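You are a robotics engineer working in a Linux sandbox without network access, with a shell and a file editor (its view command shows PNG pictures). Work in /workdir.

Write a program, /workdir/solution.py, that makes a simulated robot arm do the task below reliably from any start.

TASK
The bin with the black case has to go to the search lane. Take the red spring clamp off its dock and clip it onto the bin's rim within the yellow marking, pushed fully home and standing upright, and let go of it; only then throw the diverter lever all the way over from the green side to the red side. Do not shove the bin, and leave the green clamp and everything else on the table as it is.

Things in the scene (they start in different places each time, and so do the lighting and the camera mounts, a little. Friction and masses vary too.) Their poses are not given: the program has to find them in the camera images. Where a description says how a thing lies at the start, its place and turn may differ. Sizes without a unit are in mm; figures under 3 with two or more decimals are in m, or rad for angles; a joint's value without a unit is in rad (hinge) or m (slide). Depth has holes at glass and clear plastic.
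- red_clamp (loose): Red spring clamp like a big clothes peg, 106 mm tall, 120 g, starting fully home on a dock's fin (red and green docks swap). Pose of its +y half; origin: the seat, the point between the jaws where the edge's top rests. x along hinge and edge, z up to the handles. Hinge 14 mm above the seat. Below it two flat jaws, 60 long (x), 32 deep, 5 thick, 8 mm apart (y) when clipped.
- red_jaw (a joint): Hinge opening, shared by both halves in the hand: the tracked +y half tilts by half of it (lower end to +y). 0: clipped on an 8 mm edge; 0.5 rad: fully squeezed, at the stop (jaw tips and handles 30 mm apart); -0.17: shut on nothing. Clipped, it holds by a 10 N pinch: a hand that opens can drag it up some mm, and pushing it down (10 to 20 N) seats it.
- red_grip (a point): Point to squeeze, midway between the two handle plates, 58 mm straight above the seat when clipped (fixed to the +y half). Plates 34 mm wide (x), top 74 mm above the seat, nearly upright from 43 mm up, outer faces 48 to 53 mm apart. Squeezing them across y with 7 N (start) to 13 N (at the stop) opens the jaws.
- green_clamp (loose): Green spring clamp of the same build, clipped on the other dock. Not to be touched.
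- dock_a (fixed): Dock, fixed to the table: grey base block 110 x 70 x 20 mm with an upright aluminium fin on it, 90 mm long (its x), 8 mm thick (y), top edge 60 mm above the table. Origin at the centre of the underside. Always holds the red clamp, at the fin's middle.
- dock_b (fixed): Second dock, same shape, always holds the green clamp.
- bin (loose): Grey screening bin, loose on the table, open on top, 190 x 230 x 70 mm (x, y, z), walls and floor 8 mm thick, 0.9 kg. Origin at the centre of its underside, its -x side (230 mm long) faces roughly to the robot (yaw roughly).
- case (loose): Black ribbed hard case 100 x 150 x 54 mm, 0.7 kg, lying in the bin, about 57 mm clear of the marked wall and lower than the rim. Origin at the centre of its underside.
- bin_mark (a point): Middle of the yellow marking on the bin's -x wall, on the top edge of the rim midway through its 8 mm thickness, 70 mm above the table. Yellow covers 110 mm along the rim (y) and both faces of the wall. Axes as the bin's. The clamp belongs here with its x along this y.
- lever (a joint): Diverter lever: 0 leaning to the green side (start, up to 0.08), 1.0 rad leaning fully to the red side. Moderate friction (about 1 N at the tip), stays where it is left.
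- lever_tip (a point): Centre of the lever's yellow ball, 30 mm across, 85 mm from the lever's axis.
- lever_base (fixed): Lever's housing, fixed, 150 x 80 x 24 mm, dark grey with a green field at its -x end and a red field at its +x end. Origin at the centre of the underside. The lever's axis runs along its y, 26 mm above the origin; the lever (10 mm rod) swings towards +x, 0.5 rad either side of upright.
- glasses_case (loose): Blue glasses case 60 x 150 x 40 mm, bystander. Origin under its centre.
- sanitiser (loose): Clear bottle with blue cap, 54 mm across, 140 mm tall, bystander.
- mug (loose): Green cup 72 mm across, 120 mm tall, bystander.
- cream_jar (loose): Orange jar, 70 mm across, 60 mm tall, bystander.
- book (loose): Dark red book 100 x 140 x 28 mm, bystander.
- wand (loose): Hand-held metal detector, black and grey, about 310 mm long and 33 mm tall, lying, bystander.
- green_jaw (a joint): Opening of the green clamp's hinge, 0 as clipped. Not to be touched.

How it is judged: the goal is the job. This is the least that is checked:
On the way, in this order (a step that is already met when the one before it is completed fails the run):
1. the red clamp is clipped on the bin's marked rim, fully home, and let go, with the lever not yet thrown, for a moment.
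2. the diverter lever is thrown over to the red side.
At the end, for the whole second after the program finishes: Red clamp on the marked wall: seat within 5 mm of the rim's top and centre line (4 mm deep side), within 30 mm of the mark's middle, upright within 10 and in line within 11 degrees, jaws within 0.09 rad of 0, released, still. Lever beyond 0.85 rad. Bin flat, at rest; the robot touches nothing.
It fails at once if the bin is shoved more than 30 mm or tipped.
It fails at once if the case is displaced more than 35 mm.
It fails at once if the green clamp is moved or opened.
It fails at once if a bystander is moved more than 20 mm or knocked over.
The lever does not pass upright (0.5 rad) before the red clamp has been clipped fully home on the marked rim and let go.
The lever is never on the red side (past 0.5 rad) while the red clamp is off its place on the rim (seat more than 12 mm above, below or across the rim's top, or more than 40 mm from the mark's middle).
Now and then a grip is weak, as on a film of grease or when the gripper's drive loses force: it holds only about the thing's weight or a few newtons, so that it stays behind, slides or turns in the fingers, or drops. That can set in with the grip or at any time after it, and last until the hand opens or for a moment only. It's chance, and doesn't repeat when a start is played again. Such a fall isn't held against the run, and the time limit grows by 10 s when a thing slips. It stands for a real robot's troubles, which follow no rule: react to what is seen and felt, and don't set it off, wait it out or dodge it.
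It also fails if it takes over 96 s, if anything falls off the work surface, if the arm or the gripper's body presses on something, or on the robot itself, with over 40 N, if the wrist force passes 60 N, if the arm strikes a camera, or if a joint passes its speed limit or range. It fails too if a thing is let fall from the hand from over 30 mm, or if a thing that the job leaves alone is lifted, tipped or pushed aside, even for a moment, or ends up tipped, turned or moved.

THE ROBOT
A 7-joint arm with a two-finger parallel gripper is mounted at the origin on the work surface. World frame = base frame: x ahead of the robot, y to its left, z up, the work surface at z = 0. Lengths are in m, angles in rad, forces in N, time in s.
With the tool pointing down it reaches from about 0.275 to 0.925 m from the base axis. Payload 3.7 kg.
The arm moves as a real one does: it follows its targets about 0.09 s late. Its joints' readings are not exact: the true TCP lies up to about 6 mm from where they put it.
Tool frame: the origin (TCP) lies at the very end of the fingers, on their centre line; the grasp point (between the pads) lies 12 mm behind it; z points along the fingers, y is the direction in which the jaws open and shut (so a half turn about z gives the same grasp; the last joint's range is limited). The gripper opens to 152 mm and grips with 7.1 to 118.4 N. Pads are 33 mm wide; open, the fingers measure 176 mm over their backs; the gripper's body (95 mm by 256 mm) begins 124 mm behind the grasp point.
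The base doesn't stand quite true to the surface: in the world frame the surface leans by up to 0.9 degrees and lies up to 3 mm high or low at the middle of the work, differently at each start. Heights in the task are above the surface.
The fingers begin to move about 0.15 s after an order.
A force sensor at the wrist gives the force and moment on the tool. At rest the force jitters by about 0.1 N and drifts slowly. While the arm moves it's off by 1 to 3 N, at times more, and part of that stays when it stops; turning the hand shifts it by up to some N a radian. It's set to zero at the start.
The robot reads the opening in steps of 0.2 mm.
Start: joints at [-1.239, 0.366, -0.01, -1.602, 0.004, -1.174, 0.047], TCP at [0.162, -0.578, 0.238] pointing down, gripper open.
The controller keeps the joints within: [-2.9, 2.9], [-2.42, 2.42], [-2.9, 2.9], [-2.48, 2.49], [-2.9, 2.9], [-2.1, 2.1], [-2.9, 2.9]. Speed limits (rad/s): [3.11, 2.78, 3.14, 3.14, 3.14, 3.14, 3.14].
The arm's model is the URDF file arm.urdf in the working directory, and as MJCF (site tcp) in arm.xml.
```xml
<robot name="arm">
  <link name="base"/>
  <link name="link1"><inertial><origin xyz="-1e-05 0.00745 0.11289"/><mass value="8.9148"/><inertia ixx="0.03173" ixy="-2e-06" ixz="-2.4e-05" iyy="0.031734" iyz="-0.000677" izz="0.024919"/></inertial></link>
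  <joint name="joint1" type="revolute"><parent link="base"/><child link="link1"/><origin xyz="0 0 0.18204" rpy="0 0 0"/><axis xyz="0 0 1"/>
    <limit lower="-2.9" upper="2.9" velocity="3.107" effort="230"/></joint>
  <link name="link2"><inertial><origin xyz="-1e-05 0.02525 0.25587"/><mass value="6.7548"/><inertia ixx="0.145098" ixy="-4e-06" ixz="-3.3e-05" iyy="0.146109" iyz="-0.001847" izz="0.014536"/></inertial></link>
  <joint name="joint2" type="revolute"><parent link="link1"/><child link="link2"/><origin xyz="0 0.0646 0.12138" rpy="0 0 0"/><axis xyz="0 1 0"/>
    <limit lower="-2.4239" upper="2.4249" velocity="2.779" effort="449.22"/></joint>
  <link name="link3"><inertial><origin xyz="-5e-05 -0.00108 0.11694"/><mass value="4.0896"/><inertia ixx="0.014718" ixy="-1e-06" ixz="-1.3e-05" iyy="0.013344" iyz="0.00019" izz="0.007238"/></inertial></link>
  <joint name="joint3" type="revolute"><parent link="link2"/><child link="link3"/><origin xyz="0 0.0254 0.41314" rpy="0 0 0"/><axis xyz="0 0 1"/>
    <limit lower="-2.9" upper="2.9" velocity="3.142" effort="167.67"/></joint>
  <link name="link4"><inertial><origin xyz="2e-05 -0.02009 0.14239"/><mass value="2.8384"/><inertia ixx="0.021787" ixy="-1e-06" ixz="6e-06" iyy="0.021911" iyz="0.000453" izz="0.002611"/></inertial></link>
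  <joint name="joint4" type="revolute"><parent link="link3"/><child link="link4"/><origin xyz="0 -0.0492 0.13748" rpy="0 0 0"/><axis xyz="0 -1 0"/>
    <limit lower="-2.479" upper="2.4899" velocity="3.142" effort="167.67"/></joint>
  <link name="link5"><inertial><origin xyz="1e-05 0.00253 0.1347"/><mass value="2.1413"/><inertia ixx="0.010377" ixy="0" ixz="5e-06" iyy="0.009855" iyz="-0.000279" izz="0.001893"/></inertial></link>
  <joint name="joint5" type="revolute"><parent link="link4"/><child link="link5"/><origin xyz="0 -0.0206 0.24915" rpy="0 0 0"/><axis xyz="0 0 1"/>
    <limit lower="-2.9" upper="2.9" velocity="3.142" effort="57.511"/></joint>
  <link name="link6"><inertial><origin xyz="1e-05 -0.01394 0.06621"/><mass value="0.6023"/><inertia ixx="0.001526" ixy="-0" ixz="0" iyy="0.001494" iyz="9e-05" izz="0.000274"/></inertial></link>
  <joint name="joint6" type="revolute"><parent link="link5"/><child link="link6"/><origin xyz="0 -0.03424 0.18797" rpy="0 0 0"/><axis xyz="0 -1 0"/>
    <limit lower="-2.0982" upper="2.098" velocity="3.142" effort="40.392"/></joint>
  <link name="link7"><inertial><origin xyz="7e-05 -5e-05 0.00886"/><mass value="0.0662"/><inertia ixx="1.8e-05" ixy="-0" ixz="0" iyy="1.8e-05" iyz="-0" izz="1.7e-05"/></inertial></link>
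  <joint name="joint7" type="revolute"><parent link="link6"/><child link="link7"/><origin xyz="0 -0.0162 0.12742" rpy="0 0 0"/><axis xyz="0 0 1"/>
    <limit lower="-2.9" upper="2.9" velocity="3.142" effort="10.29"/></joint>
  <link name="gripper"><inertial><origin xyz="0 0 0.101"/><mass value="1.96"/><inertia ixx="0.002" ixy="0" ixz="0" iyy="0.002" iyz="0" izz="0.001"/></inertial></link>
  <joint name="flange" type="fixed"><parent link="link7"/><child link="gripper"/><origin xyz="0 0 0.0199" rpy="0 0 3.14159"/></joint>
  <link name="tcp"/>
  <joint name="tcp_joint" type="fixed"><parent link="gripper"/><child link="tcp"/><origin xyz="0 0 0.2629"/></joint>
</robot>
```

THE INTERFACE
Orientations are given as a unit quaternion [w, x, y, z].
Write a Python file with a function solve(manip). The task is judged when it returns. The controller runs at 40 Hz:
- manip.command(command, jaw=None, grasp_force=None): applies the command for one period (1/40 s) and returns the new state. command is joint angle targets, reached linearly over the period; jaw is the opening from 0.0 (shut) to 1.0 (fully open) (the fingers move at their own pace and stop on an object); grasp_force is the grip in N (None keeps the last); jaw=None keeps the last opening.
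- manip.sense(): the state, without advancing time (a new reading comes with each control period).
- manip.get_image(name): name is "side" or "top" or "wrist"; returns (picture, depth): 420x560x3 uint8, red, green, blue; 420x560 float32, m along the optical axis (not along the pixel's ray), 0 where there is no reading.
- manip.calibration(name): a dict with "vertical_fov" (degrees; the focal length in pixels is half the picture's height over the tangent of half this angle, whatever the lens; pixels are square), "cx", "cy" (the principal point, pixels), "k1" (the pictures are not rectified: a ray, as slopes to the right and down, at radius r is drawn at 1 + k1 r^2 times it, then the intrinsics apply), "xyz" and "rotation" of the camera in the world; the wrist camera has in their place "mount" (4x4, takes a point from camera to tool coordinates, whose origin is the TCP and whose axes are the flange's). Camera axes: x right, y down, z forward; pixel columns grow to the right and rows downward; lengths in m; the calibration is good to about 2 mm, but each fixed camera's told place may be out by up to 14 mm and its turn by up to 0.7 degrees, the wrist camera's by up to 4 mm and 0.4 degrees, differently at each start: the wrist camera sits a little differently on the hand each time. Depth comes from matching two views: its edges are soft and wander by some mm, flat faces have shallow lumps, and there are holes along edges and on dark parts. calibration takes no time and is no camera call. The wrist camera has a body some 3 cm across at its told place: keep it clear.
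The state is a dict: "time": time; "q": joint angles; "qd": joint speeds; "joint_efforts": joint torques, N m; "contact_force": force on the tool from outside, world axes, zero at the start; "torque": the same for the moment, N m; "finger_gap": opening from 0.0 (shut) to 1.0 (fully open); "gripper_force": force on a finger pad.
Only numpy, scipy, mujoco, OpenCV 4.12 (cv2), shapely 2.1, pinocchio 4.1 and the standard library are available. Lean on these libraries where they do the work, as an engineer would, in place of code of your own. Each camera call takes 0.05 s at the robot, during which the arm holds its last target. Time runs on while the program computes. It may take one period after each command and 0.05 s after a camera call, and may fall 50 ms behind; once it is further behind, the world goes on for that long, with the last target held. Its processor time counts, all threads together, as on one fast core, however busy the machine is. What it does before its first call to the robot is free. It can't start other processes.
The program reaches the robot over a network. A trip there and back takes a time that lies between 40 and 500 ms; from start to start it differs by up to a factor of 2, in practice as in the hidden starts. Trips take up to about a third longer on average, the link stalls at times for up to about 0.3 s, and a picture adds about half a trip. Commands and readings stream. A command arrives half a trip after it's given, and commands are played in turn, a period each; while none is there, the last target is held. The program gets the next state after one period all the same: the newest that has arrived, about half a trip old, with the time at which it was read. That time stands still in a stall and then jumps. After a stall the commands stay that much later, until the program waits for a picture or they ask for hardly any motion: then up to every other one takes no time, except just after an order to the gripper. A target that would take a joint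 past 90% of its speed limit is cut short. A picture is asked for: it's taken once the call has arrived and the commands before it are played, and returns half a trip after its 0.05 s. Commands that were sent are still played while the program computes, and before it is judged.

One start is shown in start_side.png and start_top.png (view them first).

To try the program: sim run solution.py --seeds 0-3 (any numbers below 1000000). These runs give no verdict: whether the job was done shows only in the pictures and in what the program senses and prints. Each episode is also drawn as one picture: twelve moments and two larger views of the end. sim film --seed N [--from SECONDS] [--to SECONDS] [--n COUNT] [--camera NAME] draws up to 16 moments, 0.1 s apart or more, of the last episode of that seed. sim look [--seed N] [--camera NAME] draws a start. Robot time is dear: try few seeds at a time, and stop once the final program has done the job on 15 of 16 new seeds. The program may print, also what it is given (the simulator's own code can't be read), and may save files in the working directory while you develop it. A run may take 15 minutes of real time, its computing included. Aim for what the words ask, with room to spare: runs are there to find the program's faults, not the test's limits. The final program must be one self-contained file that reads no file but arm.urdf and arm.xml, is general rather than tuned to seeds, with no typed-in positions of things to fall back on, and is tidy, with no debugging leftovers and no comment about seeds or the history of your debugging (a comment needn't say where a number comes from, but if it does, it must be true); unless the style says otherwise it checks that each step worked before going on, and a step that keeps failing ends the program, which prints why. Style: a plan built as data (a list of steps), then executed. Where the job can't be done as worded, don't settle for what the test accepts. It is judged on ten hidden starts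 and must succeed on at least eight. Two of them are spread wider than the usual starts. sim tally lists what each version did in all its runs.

View /workdir/start_side.png

View /workdir/start_top.png

```bash
cd /workdir; ls -la; cat arm.xml; sim --help; nproc; python --version
```

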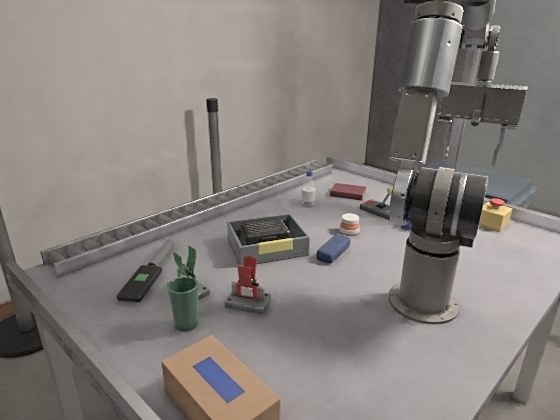

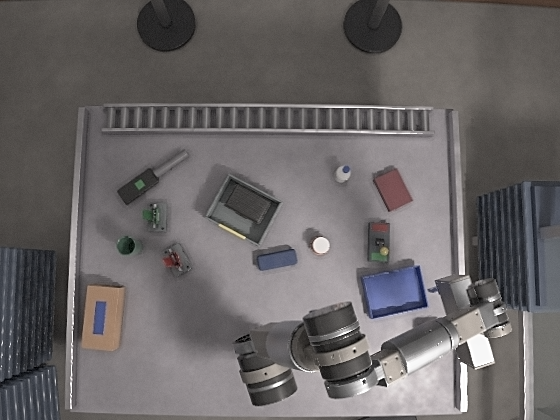

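```text
total 624
drwxr-xr-x  3 agent agent   4096 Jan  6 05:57 .
drwxr-xr-x 23 root  root    4096 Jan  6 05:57 ..
-rw-r--r--  1 agent agent   3485 Jan  1  1970 arm.urdf
-rw-r--r--  1 agent agent   2421 Jan  1  1970 arm.xml
drwxr-xr-x  2 agent agent   4096 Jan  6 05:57 pics
-rw-r--r--  1 agent agent 294833 Jan  1  1970 start_side.png
-rw-r--r--  1 agent agent 319918 Jan  1  1970 start_top.png
<mujoco model="arm">
  <compiler angle="radian" eulerseq="XYZ"/>
  <worldbody>
    <body name="link1" pos="0 0 0.18204" euler="0 0 0">
      <joint name="joint1" axis="0 0 1" range="-2.9 2.9" armature="7.8"/>
      <inertial pos="-1e-05 0.00745 0.11289" mass="8.9148" fullinertia="0.03173 0.031734 0.024919 -2e-06 -2.4e-05 -0.000677"/>
      <body name="link2" pos="0 0.0646 0.12138" euler="0 0 0">
        <joint name="joint2" axis="0 1 0" range="-2.4239 2.4249" armature="20.4"/>
        <inertial pos="-1e-05 0.02525 0.25587" mass="6.7548" fullinertia="0.145098 0.146109 0.014536 -4e-06 -3.3e-05 -0.001847"/>
        <body name="link3" pos="0 0.0254 0.41314" euler="0 0 0">
          <joint name="joint3" axis="0 0 1" range="-2.9 2.9" armature="4.38"/>
          <inertial pos="-5e-05 -0.00108 0.11694" mass="4.0896" fullinertia="0.014718 0.013344 0.007238 -1e-06 -1.3e-05 0.00019"/>
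          <body name="link4" pos="0 -0.0492 0.13748" euler="0 0 0">
            <joint name="joint4" axis="0 -1 0" range="-2.479 2.4899" armature="2.67"/>
            <inertial pos="2e-05 -0.02009 0.14239" mass="2.8384" fullinertia="0.021787 0.021911 0.002611 -1e-06 6e-06 0.000453"/>
            <body name="link5" pos="0 -0.0206 0.24915" euler="0 0 0">
              <joint name="joint5" axis="0 0 1" range="-2.9 2.9" armature="0.292"/>
              <inertial pos="1e-05 0.00253 0.1347" mass="2.1413" fullinertia="0.010377 0.009855 0.001893 0 5e-06 -0.000279"/>
              <body name="link6" pos="0 -0.03424 0.18797" euler="0 0 0">
                <joint name="joint6" axis="0 -1 0" range="-2.0982 2.098" armature="0.275"/>
                <inertial pos="1e-05 -0.01394 0.06621" mass="0.6023" fullinertia="0.001526 0.001494 0.000274 -0 0 9e-05"/>
                <body name="link7" pos="0 -0.0162 0.12742" euler="0 0 0">
                  <joint name="joint7" axis="0 0 1" range="-2.9 2.9" armature="0.0347"/>
                  <inertial pos="7e-05 -5e-05 0.00886" mass="0.0662" fullinertia="1.8e-05 1.8e-05 1.7e-05 -0 0 -0"/>
                  <body name="gripper" pos="0 0 0.0199" euler="0 0 3.14159">
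                    <inertial pos="0 0 0.101" mass="1.96" diaginertia="0.002 0.002 0.001"/>
                    <site name="tcp" pos="0 0 0.2629"/>
                  </body>
                </body>
              </body>
            </body>
          </body>
        </body>
      </body>
    </body>
  </worldbody>
</mujoco>usage: sim [-h] {run,look,film,tally} ...

positional arguments:
  {run,look,film,tally}

options:
  -h, --help            show this help message and exit
4
Python 3.13.15
```

```bash
cd /workdir; for c in run look film tally; do sim $c --help; done; sim tally; ls pics; python -c "import matplotlib; print('mpl')"
```

```bash
cd /workdir; for s in 1 2 3 4 5 6; do sim look --seed $s --camera top; done; sim look --seed 1 --camera wrist; ls pics
```

```text
usage: sim run [-h] [--seeds SEEDS] [--film] program

positional arguments:
  program

options:
  -h, --help     show this help message and exit
  --seeds SEEDS
  --film
usage: sim look [-h] [--seed SEED] [--camera CAMERA]

options:
  -h, --help       show this help message and exit
  --seed SEED
  --camera CAMERA
usage: sim film [-h] [--seed SEED] [--from START] [--to STOP] [--n N]
                [--camera CAMERA]

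options:
  -h, --help       show this help message and exit
  --seed SEED
  --from START
  --to STOP
  --n N
  --camera CAMERA
usage: sim tally [-h] [program]

positional arguments:
  program

options:
  -h, --help  show this help message and exit
no runs yet
Traceback (most recent call last):
  File "<string>", line 1, in <module>
    import matplotlib; print('mpl')
    ^^^^^^^^^^^^^^^^^
ModuleNotFoundError: No module named 'matplotlib'
```

```text
picture: /workdir/pics/look_1.png
picture: /workdir/pics/look_2.png
picture: /workdir/pics/look_3.png
picture: /workdir/pics/look_4.png
picture: /workdir/pics/look_5.png
picture: /workdir/pics/look_6.png
picture: /workdir/pics/look_7.png
look_1.png
look_2.png
look_3.png
look_4.png
look_5.png
look_6.png
look_7.png
```

```bash
cd /workdir; python -c "
import cv2,numpy as np
im=[cv2.imread(f'pics/look_{i}.png') for i in range(1,8)]
print([i.shape for i in im])
cv2.imwrite('m.png',np.vstack([np.hstack(im[:3]),np.hstack(im[3:6])]))"
```

View /workdir/m.png

View /workdir/pics/look_7.png

```text
[(420, 560, 3), (420, 560, 3), (420, 560, 3), (420, 560, 3), (420, 560, 3), (420, 560, 3), (420, 560, 3)]
```

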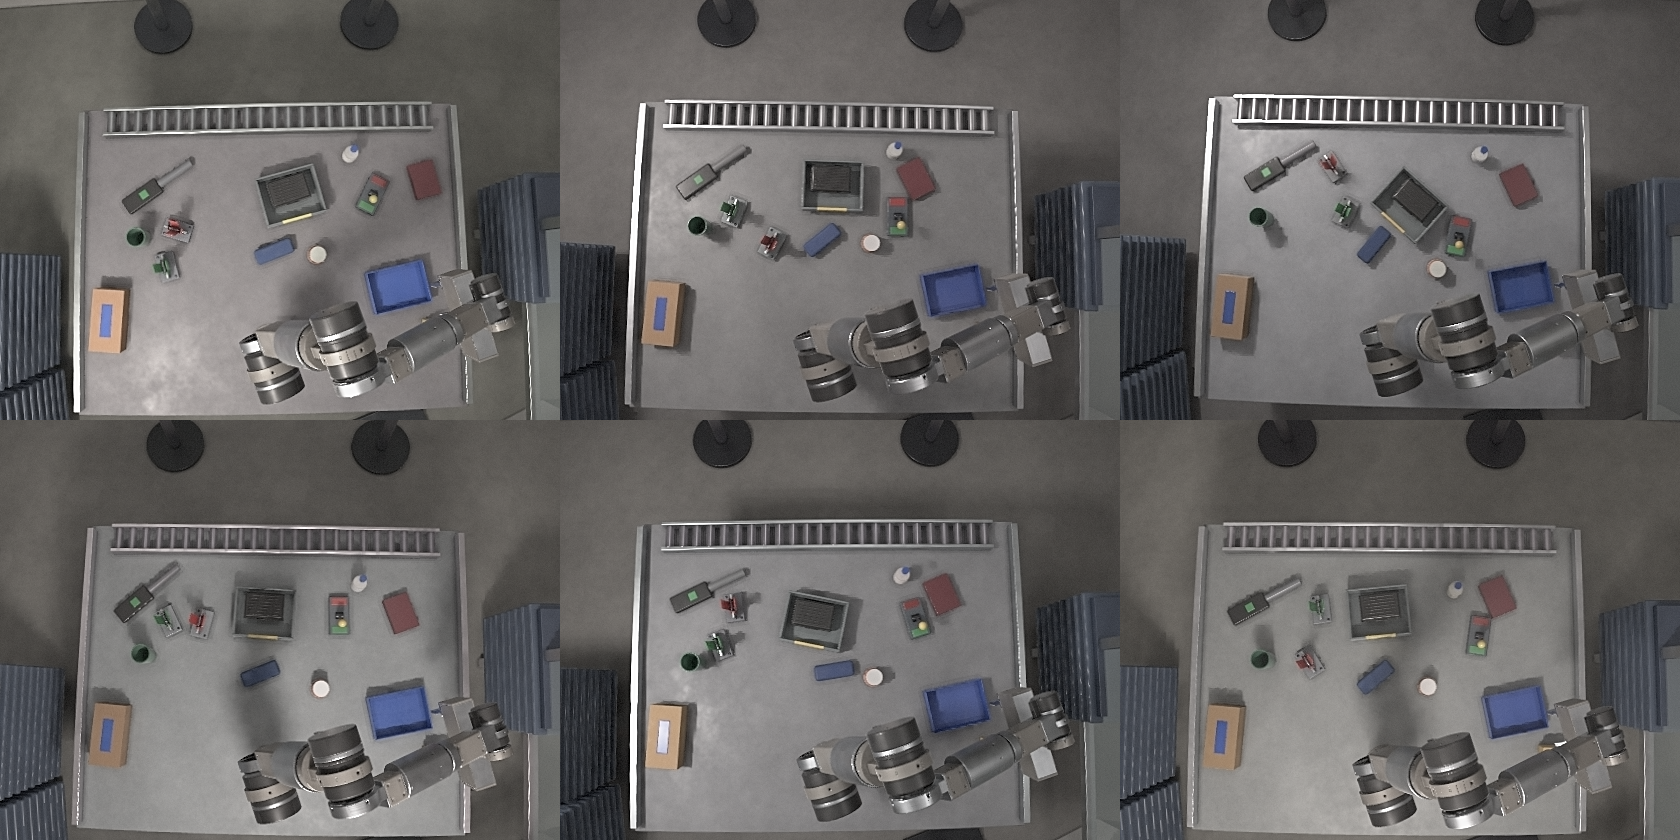

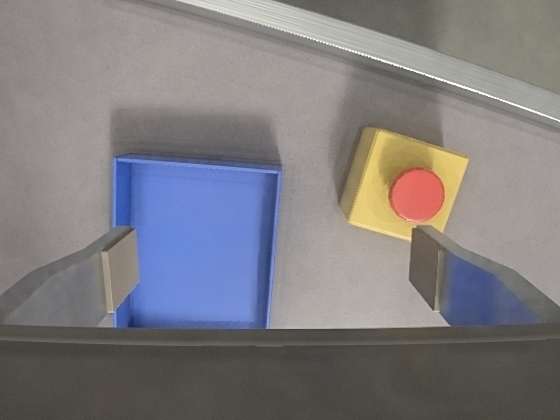

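```bash
cd /workdir; mkdir -p d; cat > p0.py <<'E'
import pickle,time,os,glob
def solve(m):
    o={}
    s=m.sense(); print(s)
    for n in ['top','side','wrist']:
        o[n]=(m.get_image(n),m.calibration(n)); print(n,m.calibration(n), m.sense()['time'])
    o['s']=m.sense()
    k=len(glob.glob('d/p0_*'))
    pickle.dump(o,open(f'd/p0_{time.time():.3f}.pk','wb'))
E
sim run p0.py --seeds 0-3; ls d pics
```

```text
seed 0: ran (1.69 s)
  peaks (forces smoothed over 0.04 s; joint_speed as a share of its limit): {'wrist_N': 0.04, 'joint_speed': 0.0}
  printed:
    {'time': 0.0, 'q': array([-1.23920716,  0.36684787, -0.00998116, -1.60257165,  0.0040307 ,
           -1.17373641,  0.04682395]), 'qd': array([-1.45176451e-03, -5.05692603e-04, -1.14324312e-03, -5.47760947e-04,
            9.08924669e-04,  2.77851265e-03, -3.76682009e-05]), 'joint_efforts': array([-2.19365374e-01, -6.62106571e+01, -2.40228891e+00,  2.13009475e+01,
           -1.14980803e+00,  2.32642331e-02,  2.31976980e-02]), 'contact_force': array([0., 0., 0.]), 'torque': array([-0.00168961, -0.0010929 , -0.00254144]), 'gripper_force': 0.0, 'finger_gap': 0.9996983210912908}
    top {'vertical_fov': 48.041734052429334, 'cx': 272.08992676092055, 'cy': 208.53640189930252, 'k1': -0.09783817739002167, 'xyz': array([ 0.34653396, -0.028234  ,  1.79993988]), 'rotation': array([ 0.03891013, -0.70140498,  0.71090694, -0.03359121])} 0.1
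    side {'vertical_fov': 51.62447469180368, 'cx': 284.1411892403288, 'cy': 211.6533858762257, 'k1': 0.03493939385974166, 'xyz': array([-0.40722195,  0.9499424 ,  0.70123767]), 'rotation': array([ 0.19745459, -0.32018433,  0.78023915, -0.49972048])} 0.2417
    wrist {'vertical_fov': 49.501698876132394, 'cx': 277.2615003677344, 'cy': 210.39531914345224, 'k1': -0.1124799899836263, 'mount': array([[-1.83595422e-03, -9.78916046e-01, -2.04254755e-01,
             7.46718799e-02],
           [ 9.99998313e-01, -1.78401066e-03, -4.38444944e-04,
            -5.45608875e-04],
           [ 6.48081309e-05, -2.04255215e-01,  9.78917669e-01,
            -2.43409996e-01],
           [ 0.00000000e+00,  0.00000000e+00,  0.00000000e+00,
             1.00000000e+00]])} 0.3667
seed 1: ran (1.87 s)
  peaks (forces smoothed over 0.04 s; joint_speed as a share of its limit): {'wrist_N': 0.05, 'joint_speed': 0.0}
  printed:
    {'time': 0.0, 'q': array([-1.23921381,  0.36686513, -0.01001563, -1.60258488,  0.00402702,
           -1.17369163,  0.04679349]), 'qd': array([-0.00101835, -0.00011728,  0.00116913,  0.0006015 ,  0.00065231,
            0.00183193,  0.00044505]), 'joint_efforts': array([ 5.61715234e-01, -6.65413110e+01, -2.05619399e+00,  2.12630142e+01,
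           -1.05700694e+00,  1.25213602e-03,  2.28088719e-02]), 'contact_force': array([0., 0., 0.]), 'torque': array([ 0.00250792, -0.00573801,  0.00169765]), 'gripper_force': 0.0, 'finger_gap': 0.9996983210912908}
    top {'vertical_fov': 48.041734052429334, 'cx': 272.08992676092055, 'cy': 208.53640189930252, 'k1': -0.09783817739002167, 'xyz': array([0.3411926 , 0.00187691, 1.81419036]), 'rotation': array([ 0.03700867, -0.69904782,  0.7134153 , -0.03164042])} 0.1417
    side {'vertical_fov': 51.62447469180368, 'cx': 284.1411892403288, 'cy': 211.6533858762257, 'k1': 0.03493939385974166, 'xyz': array([-0.39877975,  0.96984369,  0.71613926]), 'rotation': array([ 0.19893663, -0.30661269,  0.78658587, -0.49769021])} 0.325
    wrist {'vertical_fov': 49.501698876132394, 'cx': 277.2615003677344, 'cy': 210.39531914345224, 'k1': -0.1124799899836263, 'mount': array([[-1.83595422e-03, -9.78916046e-01, -2.04254755e-01,
             7.46716665e-02],
           [ 9.99998313e-01, -1.78401066e-03, -4.38444944e-04,
            -5.43815043e-04],
           [ 6.48081309e-05, -2.04255215e-01,  9.78917669e-01,
            -2.43410648e-01],
           [ 0.00000000e+00,  0.00000000e+00,  0.00000000e+00,
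             1.00000000e+00]])} 0.525
seed 2: ran (1.98 s)
  peaks (forces smoothed over 0.04 s; joint_speed as a share of its limit): {'wrist_N': 0.03, 'joint_speed': 0.0}
  printed:
    {'time': 0.0, 'q': array([-1.23916585,  0.36686182, -0.00998957, -1.60257339,  0.00402029,
           -1.17368433,  0.04680362]), 'qd': array([ 8.78773801e-04,  4.72722574e-04,  6.98671356e-04, -1.07323073e-03,
            7.72306310e-04,  4.51427761e-04,  8.37671203e-05]), 'joint_efforts': array([-4.01529206e-01, -6.61313359e+01, -2.50697839e+00,  2.13142763e+01,
           -1.15933394e+00,  3.02333548e-02, -3.99314833e-03]), 'contact_force': array([0., 0., 0.]), 'torque': array([ 0.00063161,  0.00329516, -0.00179467]), 'gripper_force': 0.0, 'finger_gap': 0.9996983210912908}
    top {'vertical_fov': 48.041734052429334, 'cx': 272.08992676092055, 'cy': 208.53640189930252, 'k1': -0.09783817739002167, 'xyz': array([ 0.33228917, -0.00548712,  1.82533713]), 'rotation': array([-0.03853177,  0.71073435, -0.70114765,  0.0419994 ])} 0.225
    side {'vertical_fov': 51.62447469180368, 'cx': 284.1411892403288, 'cy': 211.6533858762257, 'k1': 0.03493939385974166, 'xyz': array([-0.41105144,  0.97049944,  0.73603682]), 'rotation': array([ 0.20423462, -0.31244135,  0.78415828, -0.49574633])} 0.425
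    wrist {'vertical_fov': 49.501698876132394, 'cx': 277.2615003677344, 'cy': 210.39531914345224, 'k1': -0.1124799899836263, 'mount': array([[-1.83595422e-03, -9.78916046e-01, -2.04254755e-01,
             7.46725124e-02],
           [ 9.99998313e-01, -1.78401066e-03, -4.38444944e-04,
            -5.48692489e-04],
           [ 6.48081309e-05, -2.04255215e-01,  9.78917669e-01,
            -2.43408129e-01],
           [ 0.00000000e+00,  0.00000000e+00,  0.00000000e+00,
             1.00000000e+00]])} 0.6417
seed 3: ran (1.74 s)
  peaks (forces smoothed over 0.04 s; joint_speed as a share of its limit): {'wrist_N': 0.07, 'joint_speed': 0.0}
  printed:
    {'time': 0.0, 'q': array([-1.23917023,  0.36686582, -0.00999328, -1.60257096,  0.00406241,
           -1.1736963 ,  0.04680887]), 'qd': array([ 0.00037518,  0.00066684, -0.00097212, -0.0004737 ,  0.00039031,
           -0.00105885, -0.00061078]), 'joint_efforts': array([-7.58160128e-01, -6.68633409e+01, -2.79553151e+00,  2.85352706e+01,
           -1.20063336e+00, -4.50806959e-03,  2.78671468e-02]), 'contact_force': array([0., 0., 0.]), 'torque': array([-0.00166913, -0.00232039, -0.00354829]), 'gripper_force': 0.0, 'finger_gap': 0.9996983210912908}
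    top {'vertical_fov': 48.041734052429334, 'cx': 272.08992676092055, 'cy': 208.53640189930252, 'k1': -0.09783817739002167, 'xyz': array([ 0.32205715, -0.01065857,  1.82053662]), 'rotation': array([-0.03732247,  0.71445495, -0.69784565,  0.03424341])} 0.1167
    side {'vertical_fov': 51.62447469180368, 'cx': 284.1411892403288, 'cy': 211.6533858762257, 'k1': 0.03493939385974166, 'xyz': array([-0.43828517,  0.98431303,  0.6826384 ]), 'rotation': array([ 0.20471752, -0.30594328,  0.77205819, -0.51808841])} 0.2667
    wrist {'vertical_fov': 49.501698876132394, 'cx': 277.2615003677344, 'cy': 210.39531914345224, 'k1': -0.1124799899836263, 'mount': array([[-1.83595422e-03, -9.78916046e-01, -2.04254755e-01,
             7.46715569e-02],
           [ 9.99998313e-01, -1.78401066e-03, -4.38444944e-04,
            -5.46956390e-04],
           [ 6.48081309e-05, -2.04255215e-01,  9.78917669e-01,
            -2.43410827e-01],
           [ 0.00000000e+00,  0.00000000e+00,  0.00000000e+00,
             1.00000000e+00]])} 0.4083
4 run
d:
p0_1799215089.924.pk
p0_1799215090.036.pk
p0_1799215090.090.pk
p0_1799215090.765.pk

pics:
look_1.png
look_2.png
look_3.png
look_4.png
look_5.png
look_6.png
look_7.png
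```

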